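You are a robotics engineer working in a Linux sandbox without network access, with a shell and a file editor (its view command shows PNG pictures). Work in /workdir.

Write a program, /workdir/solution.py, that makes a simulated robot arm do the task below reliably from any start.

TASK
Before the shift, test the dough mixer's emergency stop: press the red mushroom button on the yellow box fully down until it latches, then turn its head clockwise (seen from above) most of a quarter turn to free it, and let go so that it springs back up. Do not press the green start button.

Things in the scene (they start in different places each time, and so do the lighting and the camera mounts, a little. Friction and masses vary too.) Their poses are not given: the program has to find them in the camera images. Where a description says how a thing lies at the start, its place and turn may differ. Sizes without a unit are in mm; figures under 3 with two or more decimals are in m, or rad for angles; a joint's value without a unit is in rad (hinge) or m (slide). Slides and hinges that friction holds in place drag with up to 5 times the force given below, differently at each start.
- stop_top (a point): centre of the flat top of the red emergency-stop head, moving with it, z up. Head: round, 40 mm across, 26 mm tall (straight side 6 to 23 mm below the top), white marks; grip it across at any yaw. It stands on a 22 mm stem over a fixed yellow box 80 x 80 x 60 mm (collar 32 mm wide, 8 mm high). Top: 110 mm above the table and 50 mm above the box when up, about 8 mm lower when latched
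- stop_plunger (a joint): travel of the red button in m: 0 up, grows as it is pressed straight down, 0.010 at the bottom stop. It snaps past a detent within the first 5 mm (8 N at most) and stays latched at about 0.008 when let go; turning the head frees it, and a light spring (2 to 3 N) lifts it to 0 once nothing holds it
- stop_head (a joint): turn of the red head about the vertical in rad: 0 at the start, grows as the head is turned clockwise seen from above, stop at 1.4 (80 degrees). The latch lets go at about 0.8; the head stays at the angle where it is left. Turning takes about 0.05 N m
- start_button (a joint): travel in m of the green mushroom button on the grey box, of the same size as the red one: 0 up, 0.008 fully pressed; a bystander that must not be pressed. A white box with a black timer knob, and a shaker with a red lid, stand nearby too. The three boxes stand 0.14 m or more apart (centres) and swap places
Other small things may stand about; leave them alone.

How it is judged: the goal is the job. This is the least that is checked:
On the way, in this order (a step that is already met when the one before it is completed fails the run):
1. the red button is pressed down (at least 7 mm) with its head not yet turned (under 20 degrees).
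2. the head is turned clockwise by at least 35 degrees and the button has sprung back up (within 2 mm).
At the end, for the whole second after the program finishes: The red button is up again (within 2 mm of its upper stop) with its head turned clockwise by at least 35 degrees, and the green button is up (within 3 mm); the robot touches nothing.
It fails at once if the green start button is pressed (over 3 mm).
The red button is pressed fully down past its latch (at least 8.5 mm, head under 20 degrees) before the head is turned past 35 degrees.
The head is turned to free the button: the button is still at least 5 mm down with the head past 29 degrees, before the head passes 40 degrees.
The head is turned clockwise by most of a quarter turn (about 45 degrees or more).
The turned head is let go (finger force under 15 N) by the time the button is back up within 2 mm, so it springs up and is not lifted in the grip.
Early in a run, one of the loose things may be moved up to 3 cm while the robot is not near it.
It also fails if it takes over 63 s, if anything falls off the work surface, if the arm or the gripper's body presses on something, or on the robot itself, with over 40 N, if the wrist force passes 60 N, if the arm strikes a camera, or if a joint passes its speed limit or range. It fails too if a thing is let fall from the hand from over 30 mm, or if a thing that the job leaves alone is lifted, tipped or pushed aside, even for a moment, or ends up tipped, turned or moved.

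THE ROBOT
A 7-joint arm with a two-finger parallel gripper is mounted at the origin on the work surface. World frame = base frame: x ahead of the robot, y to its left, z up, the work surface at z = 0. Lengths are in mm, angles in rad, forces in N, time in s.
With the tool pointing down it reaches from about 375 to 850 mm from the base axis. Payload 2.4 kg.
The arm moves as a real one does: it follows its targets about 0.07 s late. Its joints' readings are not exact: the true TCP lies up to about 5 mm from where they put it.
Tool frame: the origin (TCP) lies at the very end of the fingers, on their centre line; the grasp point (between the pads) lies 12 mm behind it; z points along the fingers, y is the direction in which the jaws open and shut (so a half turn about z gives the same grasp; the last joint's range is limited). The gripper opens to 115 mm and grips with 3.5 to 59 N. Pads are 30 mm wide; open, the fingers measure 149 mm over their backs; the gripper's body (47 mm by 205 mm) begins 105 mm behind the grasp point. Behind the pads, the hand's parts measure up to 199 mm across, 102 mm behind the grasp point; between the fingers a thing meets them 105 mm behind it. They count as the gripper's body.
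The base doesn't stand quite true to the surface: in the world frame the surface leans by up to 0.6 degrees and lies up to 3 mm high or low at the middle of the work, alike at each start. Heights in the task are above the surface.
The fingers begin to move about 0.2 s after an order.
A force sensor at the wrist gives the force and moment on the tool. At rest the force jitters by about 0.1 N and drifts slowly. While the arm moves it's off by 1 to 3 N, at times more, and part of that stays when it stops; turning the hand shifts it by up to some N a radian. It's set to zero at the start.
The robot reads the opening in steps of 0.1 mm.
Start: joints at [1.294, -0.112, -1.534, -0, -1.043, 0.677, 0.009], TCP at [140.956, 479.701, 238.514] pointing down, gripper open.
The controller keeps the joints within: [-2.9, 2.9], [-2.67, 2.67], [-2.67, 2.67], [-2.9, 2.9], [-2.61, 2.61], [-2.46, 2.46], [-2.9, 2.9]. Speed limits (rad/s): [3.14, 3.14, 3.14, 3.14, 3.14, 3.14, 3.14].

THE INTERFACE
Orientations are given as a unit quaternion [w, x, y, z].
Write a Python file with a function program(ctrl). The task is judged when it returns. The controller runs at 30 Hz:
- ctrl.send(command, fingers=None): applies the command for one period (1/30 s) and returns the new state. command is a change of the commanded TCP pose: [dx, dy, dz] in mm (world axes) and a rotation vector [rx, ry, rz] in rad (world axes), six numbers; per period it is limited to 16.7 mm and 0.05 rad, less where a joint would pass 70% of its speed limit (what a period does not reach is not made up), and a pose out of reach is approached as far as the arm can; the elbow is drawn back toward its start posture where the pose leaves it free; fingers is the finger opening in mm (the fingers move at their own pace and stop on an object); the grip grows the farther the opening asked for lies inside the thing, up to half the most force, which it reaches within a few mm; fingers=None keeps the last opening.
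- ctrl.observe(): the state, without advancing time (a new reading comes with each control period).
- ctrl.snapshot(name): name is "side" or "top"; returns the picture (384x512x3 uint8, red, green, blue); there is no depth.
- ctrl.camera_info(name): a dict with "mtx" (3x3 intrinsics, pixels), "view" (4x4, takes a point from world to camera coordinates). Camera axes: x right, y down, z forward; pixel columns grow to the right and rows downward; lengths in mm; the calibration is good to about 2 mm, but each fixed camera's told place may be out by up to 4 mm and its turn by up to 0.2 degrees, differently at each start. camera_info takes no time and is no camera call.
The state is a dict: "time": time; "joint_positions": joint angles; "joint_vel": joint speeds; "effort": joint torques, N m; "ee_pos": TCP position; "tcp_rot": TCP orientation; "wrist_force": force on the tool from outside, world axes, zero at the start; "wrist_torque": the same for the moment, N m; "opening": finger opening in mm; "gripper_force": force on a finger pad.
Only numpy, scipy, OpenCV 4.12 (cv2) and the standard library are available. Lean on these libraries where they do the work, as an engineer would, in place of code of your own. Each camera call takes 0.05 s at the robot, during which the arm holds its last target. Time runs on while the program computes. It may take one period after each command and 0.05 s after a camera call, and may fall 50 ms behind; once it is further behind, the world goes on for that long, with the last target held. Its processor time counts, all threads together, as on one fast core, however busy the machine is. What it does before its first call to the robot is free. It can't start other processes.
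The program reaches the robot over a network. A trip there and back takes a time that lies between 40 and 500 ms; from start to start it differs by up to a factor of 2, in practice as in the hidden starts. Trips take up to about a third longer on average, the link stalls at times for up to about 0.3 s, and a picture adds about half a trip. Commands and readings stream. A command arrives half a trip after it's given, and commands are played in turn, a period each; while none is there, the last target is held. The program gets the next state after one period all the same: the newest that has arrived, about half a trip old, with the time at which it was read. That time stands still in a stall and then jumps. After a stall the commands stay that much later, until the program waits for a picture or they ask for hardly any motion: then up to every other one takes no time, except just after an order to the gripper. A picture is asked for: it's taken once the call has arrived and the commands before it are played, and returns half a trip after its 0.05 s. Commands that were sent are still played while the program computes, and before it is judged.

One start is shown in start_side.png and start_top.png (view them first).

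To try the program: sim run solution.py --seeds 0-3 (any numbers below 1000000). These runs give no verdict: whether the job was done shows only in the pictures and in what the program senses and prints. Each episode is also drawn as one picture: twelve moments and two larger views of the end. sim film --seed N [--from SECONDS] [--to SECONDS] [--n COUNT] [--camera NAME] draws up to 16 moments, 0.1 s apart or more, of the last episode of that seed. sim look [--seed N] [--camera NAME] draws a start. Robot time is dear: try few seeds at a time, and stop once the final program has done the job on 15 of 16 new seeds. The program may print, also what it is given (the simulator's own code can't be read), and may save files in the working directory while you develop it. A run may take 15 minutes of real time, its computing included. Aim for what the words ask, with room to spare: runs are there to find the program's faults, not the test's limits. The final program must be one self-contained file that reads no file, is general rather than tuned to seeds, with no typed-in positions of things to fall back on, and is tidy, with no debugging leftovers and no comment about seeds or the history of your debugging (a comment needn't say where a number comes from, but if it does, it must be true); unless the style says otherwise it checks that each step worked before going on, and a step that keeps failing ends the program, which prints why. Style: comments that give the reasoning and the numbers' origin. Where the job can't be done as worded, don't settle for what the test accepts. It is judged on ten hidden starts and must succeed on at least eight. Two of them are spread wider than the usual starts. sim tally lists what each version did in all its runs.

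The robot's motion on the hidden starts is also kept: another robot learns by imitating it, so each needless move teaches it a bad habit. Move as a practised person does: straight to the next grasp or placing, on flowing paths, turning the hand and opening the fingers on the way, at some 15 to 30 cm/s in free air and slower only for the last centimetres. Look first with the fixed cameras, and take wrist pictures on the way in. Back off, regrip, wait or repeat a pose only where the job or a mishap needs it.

View /workdir/start_side.png

View /workdir/start_top.png

```bash
cd /workdir; ls -la; sim --help; sim run --help; sim look --help; sim film --help; python3 -c "import cv2,scipy;print(cv2.__version__,scipy.__version__)"; nproc
```

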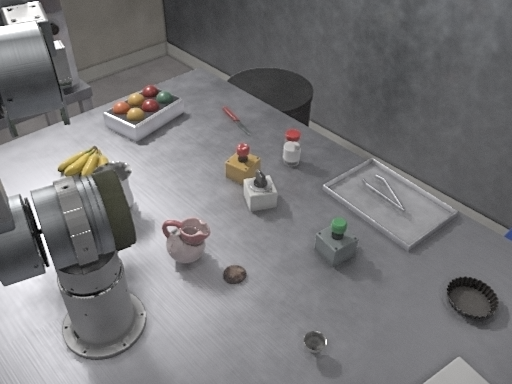

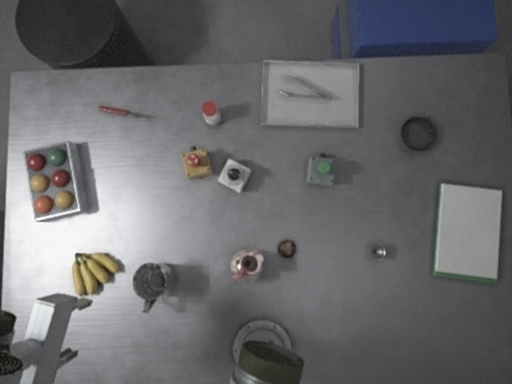

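```text
total 516
drwxr-xr-x  3 agent agent   4096 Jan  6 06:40 .
drwxr-xr-x 23 root  root    4096 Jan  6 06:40 ..
drwxr-xr-x  2 agent agent   4096 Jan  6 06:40 pics
-rw-r--r--  1 agent agent 259782 Jan  1  1970 start_side.png
-rw-r--r--  1 agent agent 250881 Jan  1  1970 start_top.png
usage: sim [-h] {run,look,film,tally} ...

positional arguments:
  {run,look,film,tally}

options:
  -h, --help            show this help message and exit
usage: sim run [-h] [--seeds SEEDS] [--film] program

positional arguments:
  program

options:
  -h, --help     show this help message and exit
  --seeds SEEDS
  --film
usage: sim look [-h] [--seed SEED] [--camera CAMERA]

options:
  -h, --help       show this help message and exit
  --seed SEED
  --camera CAMERA
usage: sim film [-h] [--seed SEED] [--from START] [--to STOP] [--n N]
                [--camera CAMERA]

options:
  -h, --help       show this help message and exit
  --seed SEED
  --from START
  --to STOP
  --n N
  --camera CAMERA
4.12.0 1.16.1
4
```

```bash
cd /workdir; mkdir -p dev; cat > dev/probe.py <<'E'
import numpy as np, cv2, pickle, time, os
def program(ctrl):
    s=ctrl.observe()
    d={'s':s}
    for n in ('side','top'):
        d[n]=ctrl.snapshot(n); d[n+'_i']=ctrl.camera_info(n)
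        print(n, ctrl.observe()['time'])
    d['top2']=ctrl.snapshot('top')
    k=len([f for f in os.listdir('/workdir/dev') if f.endswith('.pkl')])
    name='/workdir/dev/p_%08x.pkl'%int(d['top'].astype(np.int64).sum())
    pickle.dump(d,open(name,'wb'))
    np.set_printoptions(precision=3,suppress=True)
    print(name,s,d['side_i'],d['top_i'])
E
sim run dev/probe.py --seeds 0-5; ls dev pics; sim tally
```

```text
seed 0: ran (2.56 s)
  peaks (forces smoothed over 0.04 s; joint_speed as a share of its limit): {'wrist_N': 1.24, 'joint_speed': 0.01}
  printed:
    side 0.2917
    top 0.7083
    /workdir/dev/p_037f0543.pkl {'time': 0.0, 'joint_positions': array([ 1.294, -0.107, -1.544,  0.001, -1.045,  0.677,  0.009]), 'joint_vel': array([-0.006,  0.019, -0.028,  0.003, -0.009,  0.01 ,  0.   ]), 'effort': array([  0.156, -33.69 ,  39.074,  -1.668,   2.768,   0.089,   0.007]), 'ee_pos': array([138.756, 474.182, 230.036]), 'tcp_rot': array([-0.008, -0.599,  0.801, -0.005]), 'wrist_force': array([0., 0., 0.]), 'wrist_torque': array([-0.003, -0.002, -0.004]), 'gripper_force': 0.0, 'opening': 115.328} {'mtx': array([[509.58 ,   0.   , 257.216],
           [  0.   , 509.58 , 195.746],
           [  0.   ,   0.   ,   1.   ]]), 'view': array([[   0.704,   -0.71 ,    0.016, -368.098],
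           [  -0.442,   -0.456,   -0.773,  298.975],
           [   0.556,    0.537,   -0.634, 1152.055],
           [   0.   ,    0.   ,    0.   ,    1.   ]])} {'mtx': array([[381.17 ,   0.   , 250.454],
           [  0.   , 381.17 , 190.054],
           [  0.   ,   0.   ,   1.   ]]), 'view': array([[  -0.006,   -1.   ,    0.009,    3.933],
           [  -0.991,    0.005,   -0.13 ,  527.066],
           [   0.13 ,   -0.009,   -0.991, 1160.555],
           [   0.   ,    0.   ,    0.   ,    1.   ]])}
seed 1: ran (2.47 s)
  peaks (forces smoothed over 0.04 s; joint_speed as a share of its limit): {'wrist_N': 1.24, 'joint_speed': 0.01}
  printed:
    side 0.2833
    top 0.6667
    /workdir/dev/p_03e99773.pkl {'time': 0.0, 'joint_positions': array([ 1.294, -0.107, -1.544,  0.001, -1.045,  0.677,  0.009]), 'joint_vel': array([-0.005,  0.02 , -0.023,  0.005, -0.008,  0.008,  0.001]), 'effort': array([  0.157, -33.683,  39.078,  -1.659,   2.774,   0.092,   0.007]), 'ee_pos': array([138.753, 474.171, 230.028]), 'tcp_rot': array([-0.008, -0.599,  0.801, -0.005]), 'wrist_force': array([0., 0., 0.]), 'wrist_torque': array([ 0.004, -0.009,  0.003]), 'gripper_force': 0.0, 'opening': 115.328} {'mtx': array([[509.58 ,   0.   , 257.216],
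           [  0.   , 509.58 , 195.746],
           [  0.   ,   0.   ,   1.   ]]), 'view': array([[   0.688,   -0.726,   -0.011, -345.395],
           [  -0.472,   -0.435,   -0.767,  318.105],
           [   0.551,    0.533,   -0.642, 1157.409],
           [   0.   ,    0.   ,    0.   ,    1.   ]])} {'mtx': array([[381.17 ,   0.   , 250.454],
           [  0.   , 381.17 , 190.054],
           [  0.   ,   0.   ,   1.   ]]), 'view': array([[  -0.02 ,   -1.   ,    0.005,   22.335],
           [  -0.99 ,    0.019,   -0.138,  523.312],
           [   0.138,   -0.008,   -0.99 , 1181.538],
           [   0.   ,    0.   ,    0.   ,    1.   ]])}
seed 2: ran (2.59 s)
  peaks (forces smoothed over 0.04 s; joint_speed as a share of its limit): {'wrist_N': 1.24, 'joint_speed': 0.01}
  printed:
    side 0.3
    top 0.7417
    /workdir/dev/p_03d63acb.pkl {'time': 0.0, 'joint_positions': array([ 1.294, -0.107, -1.544,  0.001, -1.045,  0.677,  0.009]), 'joint_vel': array([-0.001,  0.021, -0.025,  0.001, -0.009,  0.007,  0.   ]), 'effort': array([  0.156, -33.69 ,  39.067,  -1.668,   2.77 ,   0.09 ,  -0.001]), 'ee_pos': array([138.743, 474.169, 230.029]), 'tcp_rot': array([-0.008, -0.599,  0.801, -0.005]), 'wrist_force': array([0., 0., 0.]), 'wrist_torque': array([ 0.001,  0.005, -0.003]), 'gripper_force': 0.0, 'opening': 115.328} {'mtx': array([[509.58 ,   0.   , 257.216],
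           [  0.   , 509.58 , 195.746],
           [  0.   ,   0.   ,   1.   ]]), 'view': array([[   0.685,   -0.728,    0.016, -371.45 ],
           [  -0.465,   -0.455,   -0.759,  314.387],
           [   0.56 ,    0.513,   -0.65 , 1168.575],
           [   0.   ,    0.   ,    0.   ,    1.   ]])} {'mtx': array([[381.17 ,   0.   , 250.454],
           [  0.   , 381.17 , 190.054],
           [  0.   ,   0.   ,   1.   ]]), 'view': array([[   0.012,   -0.999,    0.034,   -7.401],
           [  -0.991,   -0.017,   -0.133,  527.539],
           [   0.133,   -0.032,   -0.991, 1187.995],
           [   0.   ,    0.   ,    0.   ,    1.   ]])}
seed 3: ran (2.13 s)
  peaks (forces smoothed over 0.04 s; joint_speed as a share of its limit): {'wrist_N': 1.24, 'joint_speed': 0.01}
  printed:
    side 0.2
    top 0.475
    /workdir/dev/p_03b29239.pkl {'time': 0.0, 'joint_positions': array([ 1.294, -0.107, -1.544,  0.001, -1.045,  0.677,  0.009]), 'joint_vel': array([-0.003,  0.022, -0.027,  0.002, -0.01 ,  0.004, -0.   ]), 'effort': array([  0.163, -33.686,  39.07 ,  -1.674,   2.77 ,   0.094,   0.008]), 'ee_pos': array([138.75 , 474.177, 230.027]), 'tcp_rot': array([-0.008, -0.599,  0.801, -0.005]), 'wrist_force': array([0., 0., 0.]), 'wrist_torque': array([-0.003, -0.004, -0.006]), 'gripper_force': 0.0, 'opening': 115.328} {'mtx': array([[509.58 ,   0.   , 257.216],
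           [  0.   , 509.58 , 195.746],
           [  0.   ,   0.   ,   1.   ]]), 'view': array([[   0.69 ,   -0.724,    0.018, -354.442],
           [  -0.449,   -0.448,   -0.773,  303.857],
           [   0.568,    0.525,   -0.634, 1145.273],
           [   0.   ,    0.   ,    0.   ,    1.   ]])} {'mtx': array([[381.17 ,   0.   , 250.454],
           [  0.   , 381.17 , 190.054],
           [  0.   ,   0.   ,   1.   ]]), 'view': array([[   0.023,   -1.   ,   -0.002,   17.226],
           [  -0.994,   -0.023,   -0.105,  507.882],
           [   0.105,    0.005,   -0.995, 1199.712],
           [   0.   ,    0.   ,    0.   ,    1.   ]])}
seed 4: ran (2.29 s)
  peaks (forces smoothed over 0.04 s; joint_speed as a share of its limit): {'wrist_N': 1.24, 'joint_speed': 0.01}
  printed:
    side 0.2417
    top 0.575
    /workdir/dev/p_04463786.pkl {'time': 0.0, 'joint_positions': array([ 1.294, -0.107, -1.544,  0.001, -1.045,  0.677,  0.009]), 'joint_vel': array([-0.004,  0.019, -0.027,  0.004, -0.009,  0.005, -0.   ]), 'effort': array([  0.159, -33.695,  39.068,  -1.666,   2.766,   0.1  ,  -0.003]), 'ee_pos': array([138.747, 474.176, 230.029]), 'tcp_rot': array([-0.008, -0.599,  0.801, -0.005]), 'wrist_force': array([0., 0., 0.]), 'wrist_torque': array([ 0.011, -0.008,  0.012]), 'gripper_force': 0.0, 'opening': 115.328} {'mtx': array([[509.58 ,   0.   , 257.216],
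           [  0.   , 509.58 , 195.746],
           [  0.   ,   0.   ,   1.   ]]), 'view': array([[   0.723,   -0.691,    0.009, -361.773],
           [  -0.446,   -0.476,   -0.758,  291.843],
           [   0.528,    0.544,   -0.652, 1185.827],
           [   0.   ,    0.   ,    0.   ,    1.   ]])} {'mtx': array([[381.17 ,   0.   , 250.454],
           [  0.   , 381.17 , 190.054],
           [  0.   ,   0.   ,   1.   ]]), 'view': array([[   0.015,   -1.   ,   -0.009,   16.397],
           [  -0.99 ,   -0.013,   -0.143,  531.98 ],
           [   0.143,    0.011,   -0.99 , 1180.385],
           [   0.   ,    0.   ,    0.   ,    1.   ]])}
seed 5: ran (2.56 s)
  peaks (forces smoothed over 0.04 s; joint_speed as a share of its limit): {'wrist_N': 1.24, 'joint_speed': 0.01}
  printed:
    side 0.2917
    top 0.7167
    /workdir/dev/p_03314a88.pkl {'time': 0.0, 'joint_positions': array([ 1.294, -0.107, -1.544,  0.001, -1.045,  0.677,  0.009]), 'joint_vel': array([-0.004,  0.018, -0.025,  0.003, -0.009,  0.002, -0.002]), 'effort': array([  0.162, -33.697,  39.074,  -1.678,   2.765,   0.088,   0.01 ]), 'ee_pos': array([138.756, 474.178, 230.032]), 'tcp_rot': array([-0.008, -0.599,  0.801, -0.005]), 'wrist_force': array([0., 0., 0.]), 'wrist_torque': array([-0.001,  0.002,  0.004]), 'gripper_force': 0.0, 'opening': 115.328} {'mtx': array([[509.58 ,   0.   , 257.216],
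           [  0.   , 509.58 , 195.746],
           [  0.   ,   0.   ,   1.   ]]), 'view': array([[   0.682,   -0.731,   -0.013, -340.062],
           [  -0.468,   -0.423,   -0.776,  330.692],
           [   0.562,    0.535,   -0.631, 1163.015],
           [   0.   ,    0.   ,    0.   ,    1.   ]])} {'mtx': array([[381.17 ,   0.   , 250.454],
           [  0.   , 381.17 , 190.054],
           [  0.   ,   0.   ,   1.   ]]), 'view': array([[  -0.015,   -1.   ,    0.023,   10.425],
           [  -0.992,    0.012,   -0.125,  516.677],
           [   0.125,   -0.025,   -0.992, 1177.733],
           [   0.   ,    0.   ,    0.   ,    1.   ]])}
6 run
dev:
p_03314a88.pkl
p_037f0543.pkl
p_03b29239.pkl
p_03d63acb.pkl
p_03e99773.pkl
p_04463786.pkl
probe.py

pics:
version 1, dev/probe.py: 6 runs, on seeds 0-5; peak wrist force 1 N, highest fall 0 mm, largest shift of a thing to be left alone 0 mm
The program as it stands hasn't run.
```

```bash
cd /workdir; cat > dev/mont.py <<'E'
import pickle,glob,cv2,numpy as np
fs=sorted(glob.glob('dev/p_*.pkl'))
rows=[]
for f in fs:
    d=pickle.load(open(f,'rb')); rows.append(np.hstack([d['side'],d['top']]))
im=np.hstack([np.vstack(rows[:3]),np.vstack(rows[3:6])])
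cv2.imwrite('dev/m.png',im[...,::-1])
E
python3 dev/mont.py; sim look --seed 7
```

View /workdir/dev/m.png

```text
picture: /workdir/pics/look_1.png
```

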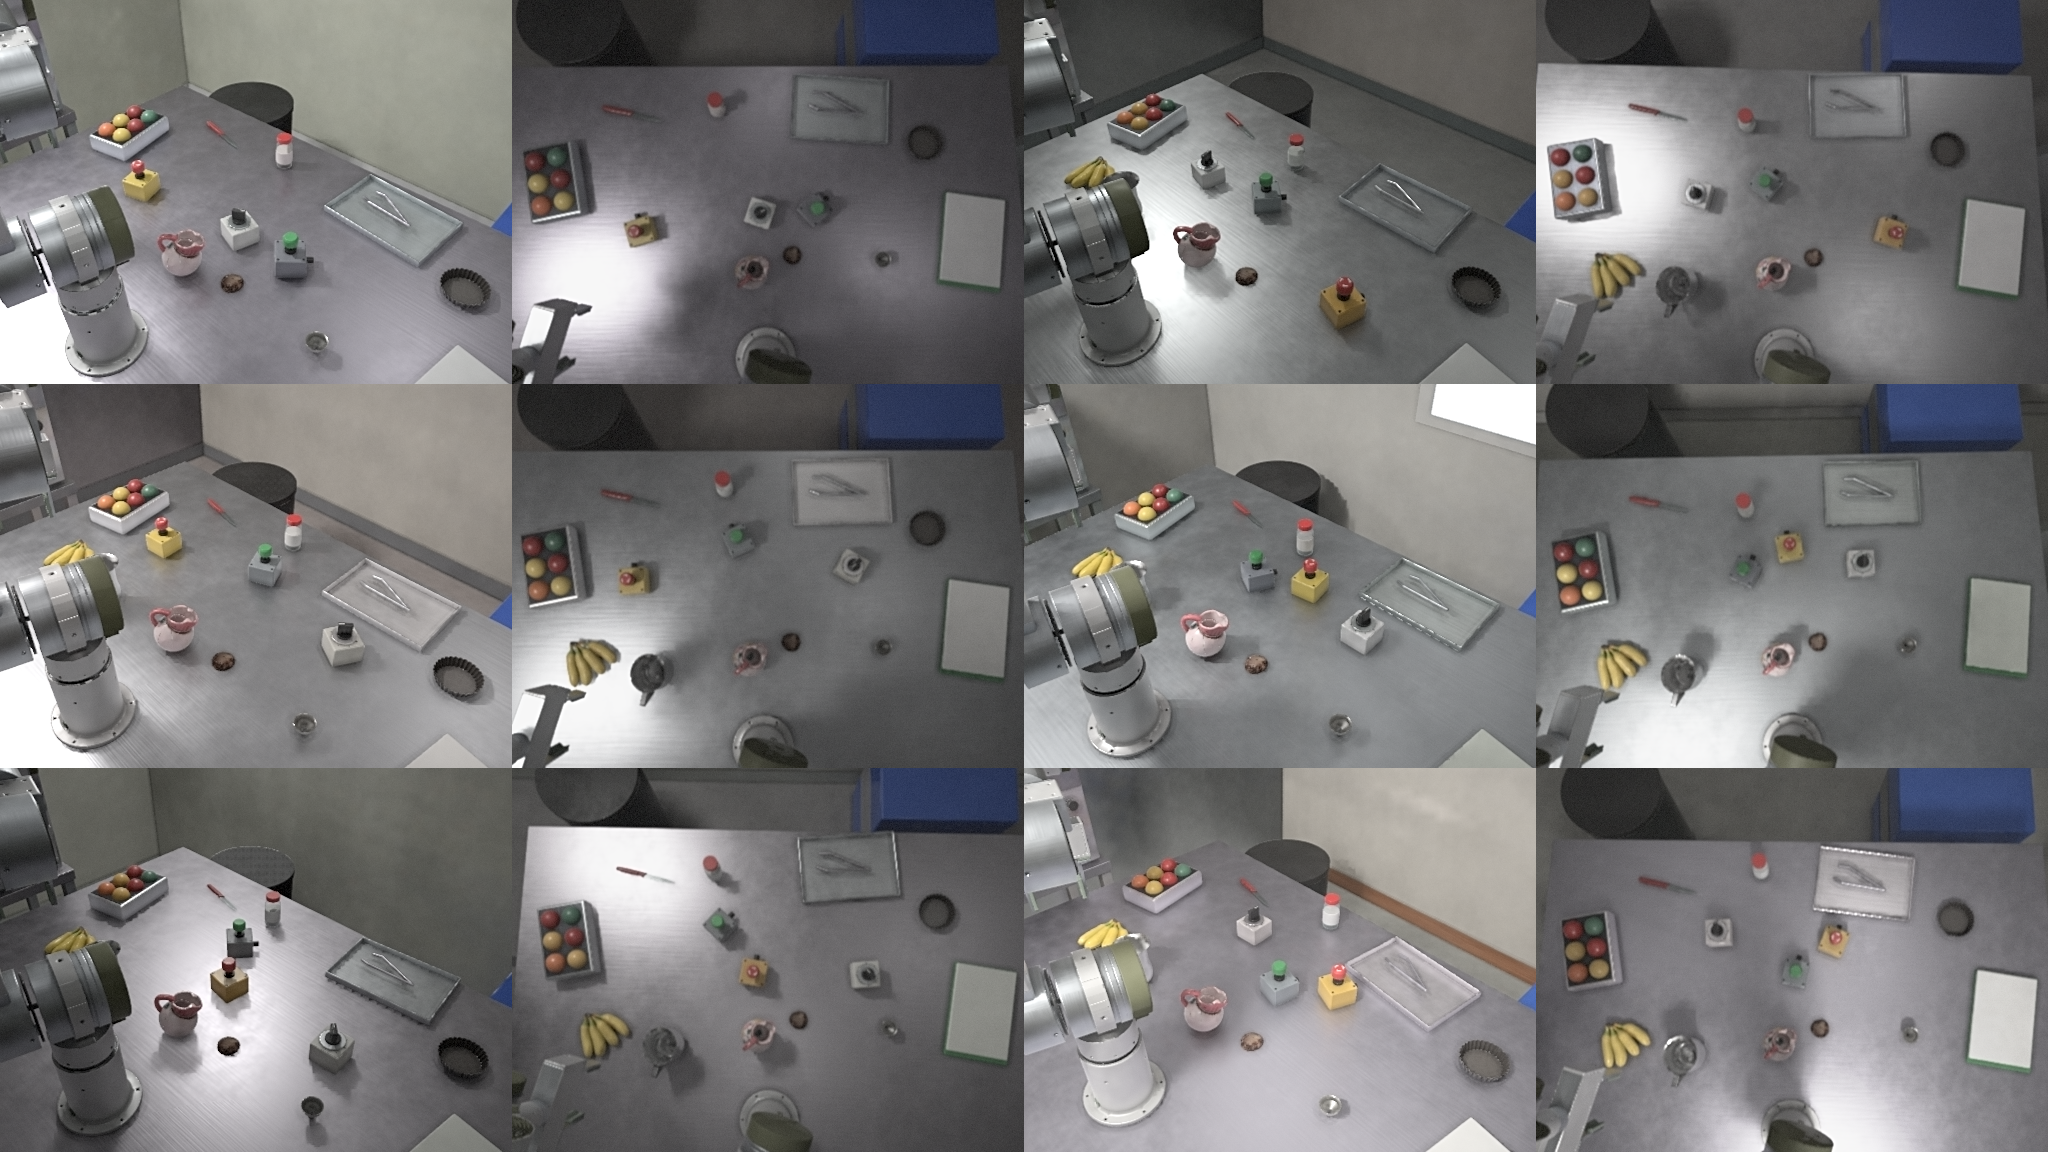

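```bash
cd /workdir; cat > dev/z.py <<'E'
import pickle,glob,cv2,numpy as np
fs=sorted(glob.glob('dev/p_*.pkl'))
S=[(140,176),(163,152),(229,208),(320,300),(286,192),(314,215)]
T=[(128,230),(120,195),(241,203),(355,232),(253,163),(298,172)]
a=[];b=[]
for f,s,t in zip(fs,S,T):
    d=pickle.load(open(f,'rb'))
    for im,c,o in((d['side'],s,a),(d['top'],t,b)):
        o.append(cv2.resize(im[c[1]-28:c[1]+28,c[0]-28:c[0]+28],None,fx=6,fy=6,interpolation=0))
cv2.imwrite('dev/m.png',np.vstack([np.hstack(a),np.hstack(b)])[...,::-1])
E
python3 dev/z.py
```

View /workdir/dev/m.png

View /workdir/pics/look_1.png

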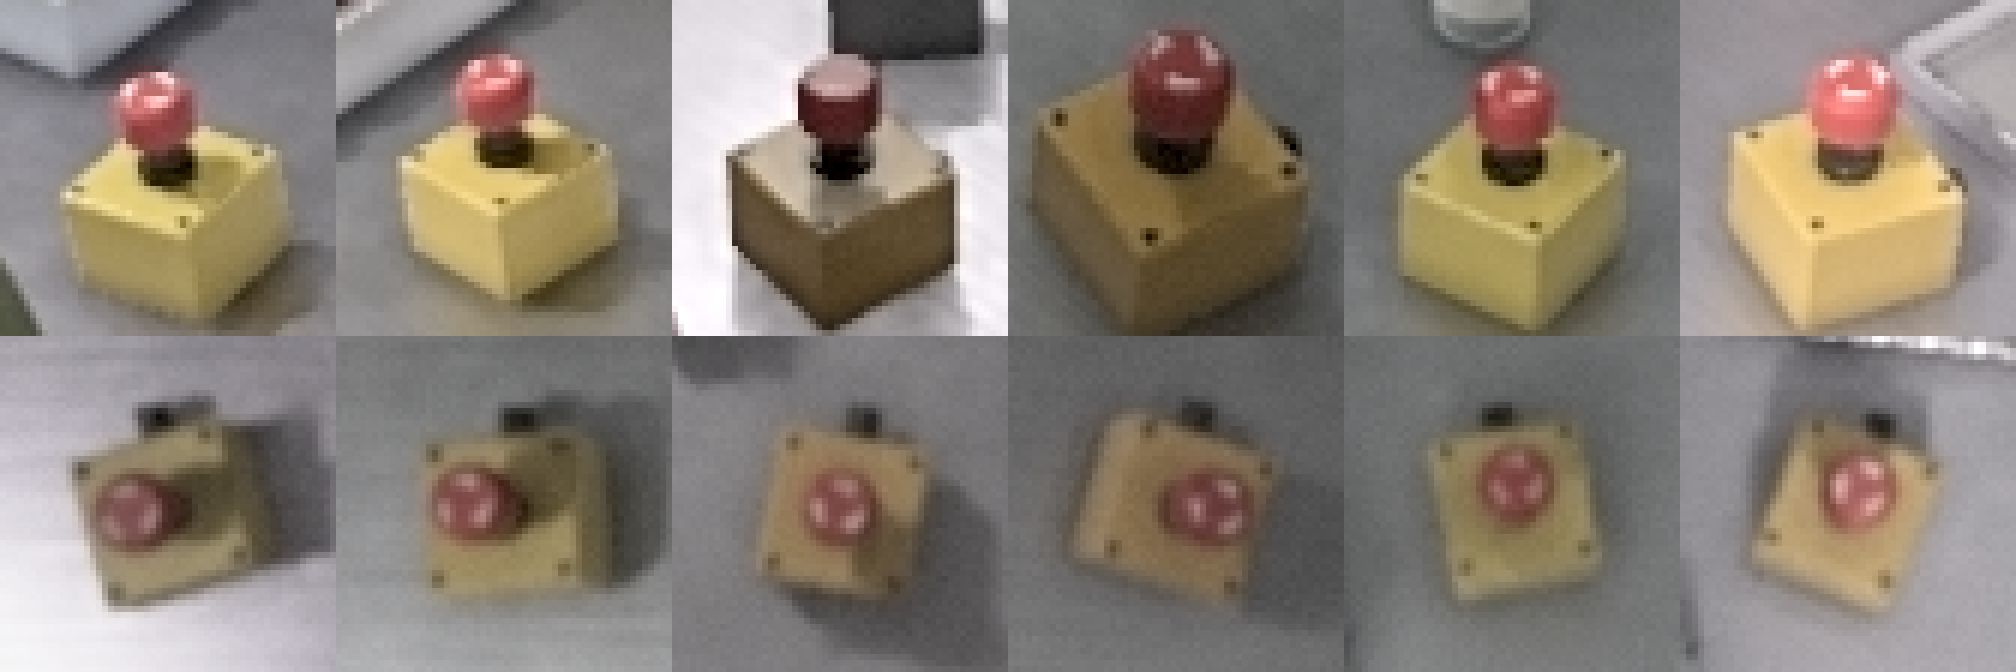

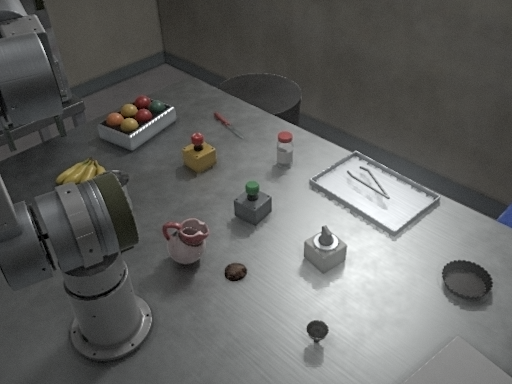

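```bash
cd /workdir; cat > dev/vis.py <<'E'
import cv2
import numpy as np
from scipy.optimize import least_squares

HEAD_D, HEAD_H, TOP_Z, BOX_H = 40.0, 26.0, 110.0, 60.0

class View:
    def __init__(self, image, info):
        self.K = np.asarray(info["mtx"], float)
        view = np.asarray(info["view"], float)
        self.R, self.t = view[:3, :3], view[:3, 3]
        self.eye = -self.R.T @ self.t
        rgb = image.astype(np.float32)
        grey = np.median(rgb[::4, ::4].reshape(-1, 3), axis=0)
        r, g, b = cv2.split(rgb * (grey.mean() / grey))
        total = r + g + b + 30.0
        self.red = np.minimum(r - 2 * g + b, r - g) / total
        self.yellow = np.minimum(g - b, r - b) / total

    def project(self, points):
        p = (np.asarray(points) @ self.R.T + self.t) @ self.K.T
        return p[..., :2] / p[..., 2:]

    def on_plane(self, pixel, z):
        ray = self.R.T @ np.linalg.solve(self.K, [*pixel, 1.0])
        return self.eye + ray * (z - self.eye[2]) / ray[2]
E
cat > dev/z2.py <<'E'
import pickle,glob,cv2,numpy as np
from vis import *
fs=sorted(glob.glob('dev/p_*.pkl'))
S=[(140,176),(163,152),(229,208),(320,300),(286,192),(314,215)]
T=[(128,230),(120,195),(241,203),(355,232),(253,163),(298,172)]
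rows=[[] for _ in range(4)]
for f,s,t in zip(fs,S,T):
    d=pickle.load(open(f,'rb'))
    for k,(n,c) in enumerate((('side',s),('top',t))):
        v=View(d[n],d[n+'_i'])
        for j,im in enumerate((v.red,v.yellow)):
            x=im[c[1]-28:c[1]+28,c[0]-28:c[0]+28]
            rows[2*k+j].append(cv2.applyColorMap(cv2.resize(np.clip(x*1000,0,255).astype(np.uint8),None,fx=5,fy=5,interpolation=0),cv2.COLORMAP_JET))
    print(v.eye, View(d['side'],d['side_i']).eye)
cv2.imwrite('dev/m.png',np.vstack([np.hstack(a) for a in rows]))
E
python3 dev/z2.py
```

View /workdir/dev/m.png

```text
[ 366.10727685   33.68905548 1232.45697308] [-266.84527013 -731.09850548  985.84633575]
[ 371.36294368   12.20623535 1219.27979935] [-249.33618754 -743.73537014  967.88570887]
[ 379.13554021   23.18966194 1246.30178511] [-269.74326886 -721.80068085  967.39366841]
[ 364.81764966   39.31819304 1247.01540308] [-253.86578657 -726.77482786 1004.85430895]
[ 355.32692504   21.85706417 1242.43802109] [-250.25869802 -728.76024321  983.03720536]
[ 357.45509263    9.83311336 1244.47148222] [-234.94229231 -756.2464591   997.56334958]
```

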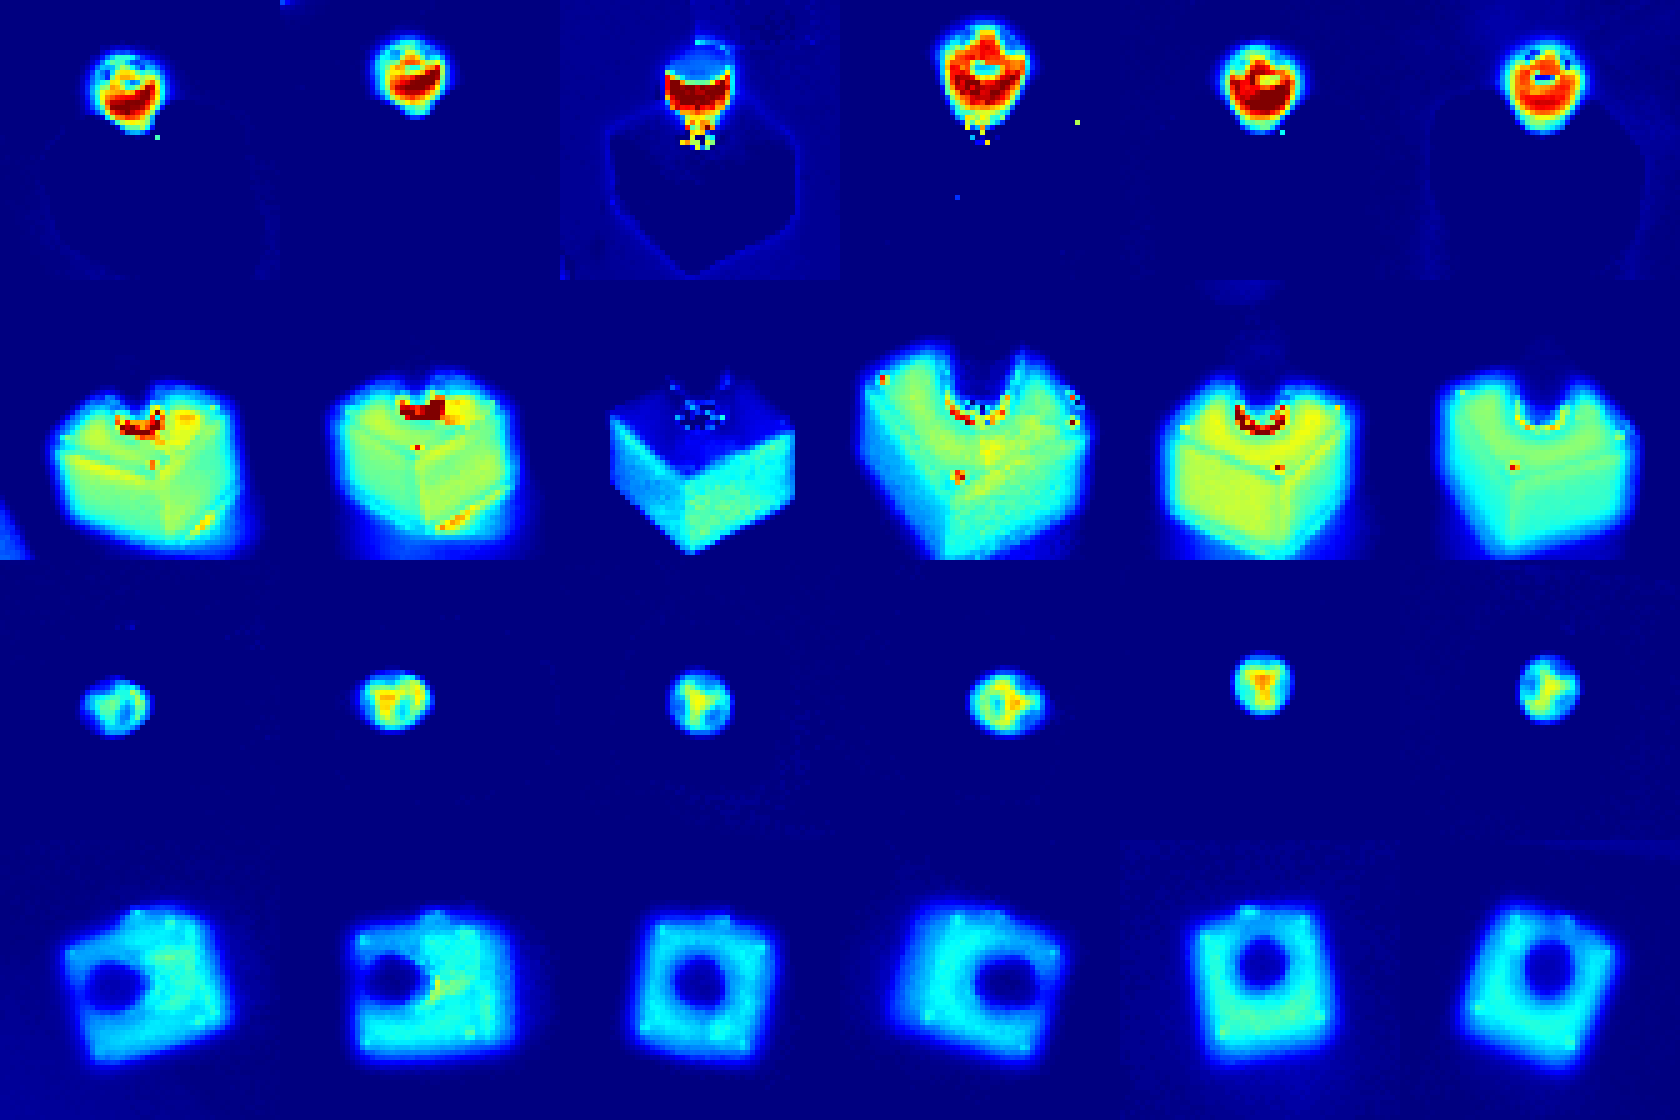

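```bash
cd /workdir; cat > dev/vis.py <<'E'
import cv2
import numpy as np
from scipy.ndimage import gaussian_filter1d, map_coordinates
from scipy.optimize import least_squares
from scipy.spatial.transform import Rotation

HEAD_D, HEAD_H, TOP_Z, BOX_H = 40.0, 26.0, 110.0, 60.0
MID_Z = TOP_Z - HEAD_H / 2

class View:
    def __init__(self, image, info):
        self.K = np.asarray(info["mtx"], float)
        view = np.asarray(info["view"], float)
        self.R, self.t = view[:3, :3], view[:3, 3]
        self.eye = -self.R.T @ self.t
        grey = np.median(image[::8, ::8].reshape(-1, 3), axis=0)
        r, g, b = cv2.split(image * (grey.mean() / grey).astype(np.float32))
        light = cv2.blur(r + g + b, (5, 5)) + 30.0
        self.r = r
        self.red_raw = np.minimum(r - 2 * g + b, r - g)
        self.red = self.red_raw / light
        self.yellow = (np.minimum(r, g) - b) / light

    def project(self, points):
        p = (np.asarray(points) @ self.R.T + self.t) @ self.K.T
        return p[..., :2] / p[..., 2:]

    def on_plane(self, pixel, z):
        ray = self.R.T @ np.linalg.solve(self.K, [*pixel, 1.0])
        return self.eye + ray * (z - self.eye[2]) / ray[2]

    def sample(self, channel, points):
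        uv = self.project(points)
        return map_coordinates(channel, [uv[..., 1], uv[..., 0]], order=1)

    def heads(self):
        count, labels, stats, _ = cv2.connectedComponentsWithStats((self.red > 0.035).astype(np.uint8))
        found = []
        for k in np.flatnonzero(stats[1:, cv2.CC_STAT_AREA] >= 25) + 1:
            x, y, w, h = stats[k, :4]
            blob = np.where(labels[y:y + h, x:x + w] == k, self.red_raw[y:y + h, x:x + w], 0)
            core = cv2.findNonZero((blob > 0.25 * blob.max()).astype(np.uint8))
            m = cv2.moments(cv2.convexHull(core))
            if m["m00"] < 15:
                continue
            pixel = np.array([x + m["m10"] / m["m00"], y + m["m01"] / m["m00"]])
            centre = self.on_plane(pixel, MID_Z)
            depth = (self.R @ centre + self.t)[2]
            width = 2 * np.sqrt(m["m00"] / np.pi) * depth / self.K[0, 0]
            if 0.6 * HEAD_D < width < 1.4 * HEAD_D:
                found.append((pixel, centre, width))
        return found

    def box_share(self, centre):
        a = np.linspace(0, 2 * np.pi, 24, endpoint=False)
        ring = np.array([[centre[0] + 32 * np.cos(t), centre[1] + 32 * np.sin(t), z] for t in a for z in (BOX_H,BOX_H/2)])
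        return np.mean(self.sample(self.yellow, ring) > 0.04)

    def rim_height(self, centre):
        toward = self.eye[:2] - centre[:2]; toward /= np.linalg.norm(toward)
        across = np.array([-toward[1], toward[0]])
        z = np.arange(-18, 12, 0.25) + centre[2] - HEAD_H/2
        pts = np.array([[[*(centre[:2] + 19 * toward + s * across), h] for h in z] for s in (-4,-2, 0,2, 4)])
        profile = self.sample(self.r, pts).mean(axis=0)
        slope = gaussian_filter1d(profile, 4, order=1)
        return z[np.argmax(slope)], profile
E
cat > dev/t.py <<'E'
import pickle,glob
from vis import *
np.set_printoptions(precision=1,suppress=True,linewidth=200)
for f in sorted(glob.glob('dev/p_*.pkl')):
    d=pickle.load(open(f,'rb')); print(f)
    vs=[View(d[n],d[n+'_i']) for n in ('top','side')]+[View(d['top2'],d['top_i'])]
    for v in vs:
        for p,c,w in v.heads():
            sh=[u.box_share(c) for u in vs[:2]]
            if min(sh)>.15: print('  ',p,c,round(w,1),np.round(sh,2).tolist(), v.rim_height(c)[0])
E
python3 dev/t.py
```

```text
dev/p_03314a88.pkl
   [122.8 231. ] [391.7 382.3  97. ] 33.3 [0.88, 0.94] 93.25
   [105.  129.6] [441. 634.  97.] 49.7 [0.29, 0.23] 88.25
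   [137.3 165.8] [388.1 386.3  97. ] 42.9 [0.9, 0.94] 84.25000000000011
   [122.9 231. ] [391.9 382.2  97. ] 32.7 [0.88, 0.94] 91.5
dev/p_037f0543.pkl
   [114.2 194.6] [507.3 404.5  97. ] 35.5 [0.88, 0.83] 84.75
   [104.6 118.4] [438.6 622.6  97. ] 46.7 [0.17, 0.23] 89.75
   [160.9 138.6] [497.8 398.2  97. ] 42.2 [0.81, 0.94] 83.75
   [114.1 194.8] [506.8 404.8  97. ] 35.2 [0.88, 0.83] 84.75
dev/p_03b29239.pkl
   [240.5 203.1] [459.6  57.9  97. ] 35.8 [1.0, 0.29] 95.75
   [105.1 120.2] [441.7 617.7  97. ] 52.0 [0.25, 0.21] 88.25
   [228.8 196.6] [453.9  50.8  97. ] 42.2 [1.0, 0.4] 88.5
   [240.4 203.1] [459.7  58.   97. ] 35.8 [1.0, 0.29] 66.0
dev/p_03d63acb.pkl
   [ 28.9 200.7] [476.2 661.3  97. ] 53.5 [0.46, 0.5] 89.25
   [359.8 232.2] [ 396.2 -331.    97. ] 39.0 [0.85, 0.88] 93.5
   [100.2 117.8] [453.5 631.6  97. ] 45.3 [0.25, 0.21] 90.75
   [320.  285.4] [ 399.6 -328.4   97. ] 41.6 [0.85, 0.83] 86.50000000000011
   [ 28.9 200.7] [476.2 661.4  97. ] 54.9 [0.46, 0.5] 90.75
   [359.8 232. ] [ 396.6 -331.    97. ] 39.7 [0.88, 0.88] 93.5
dev/p_03e99773.pkl
   [253.  159.3] [610.2   2.6  97. ] 33.9 [1.0, 0.85] 95.75
   [106.1 124.4] [438.9 619.9  97. ] 50.8 [0.29, 0.31] 86.0
   [285.9 180.7] [612.7  -7.6  97. ] 42.0 [1.0, 0.92] 84.0
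   [253.  159.3] [610.2   2.6  97. ] 33.9 [1.0, 0.85] 95.75
dev/p_04463786.pkl
   [299.3 169.5] [ 588.8 -125.5   97. ] 37.1 [0.96, 0.85] 95.75
   [114.7 113.4] [439.2 622.2  97. ] 50.8 [0.25, 0.31] 88.5
   [314.1 203.2] [ 584.4 -130.9   97. ] 43.0 [0.92, 0.92] 85.50000000000011
   [299.2 169.5] [ 588.7 -125.3   97. ] 36.5 [0.96, 0.85] 95.75
```

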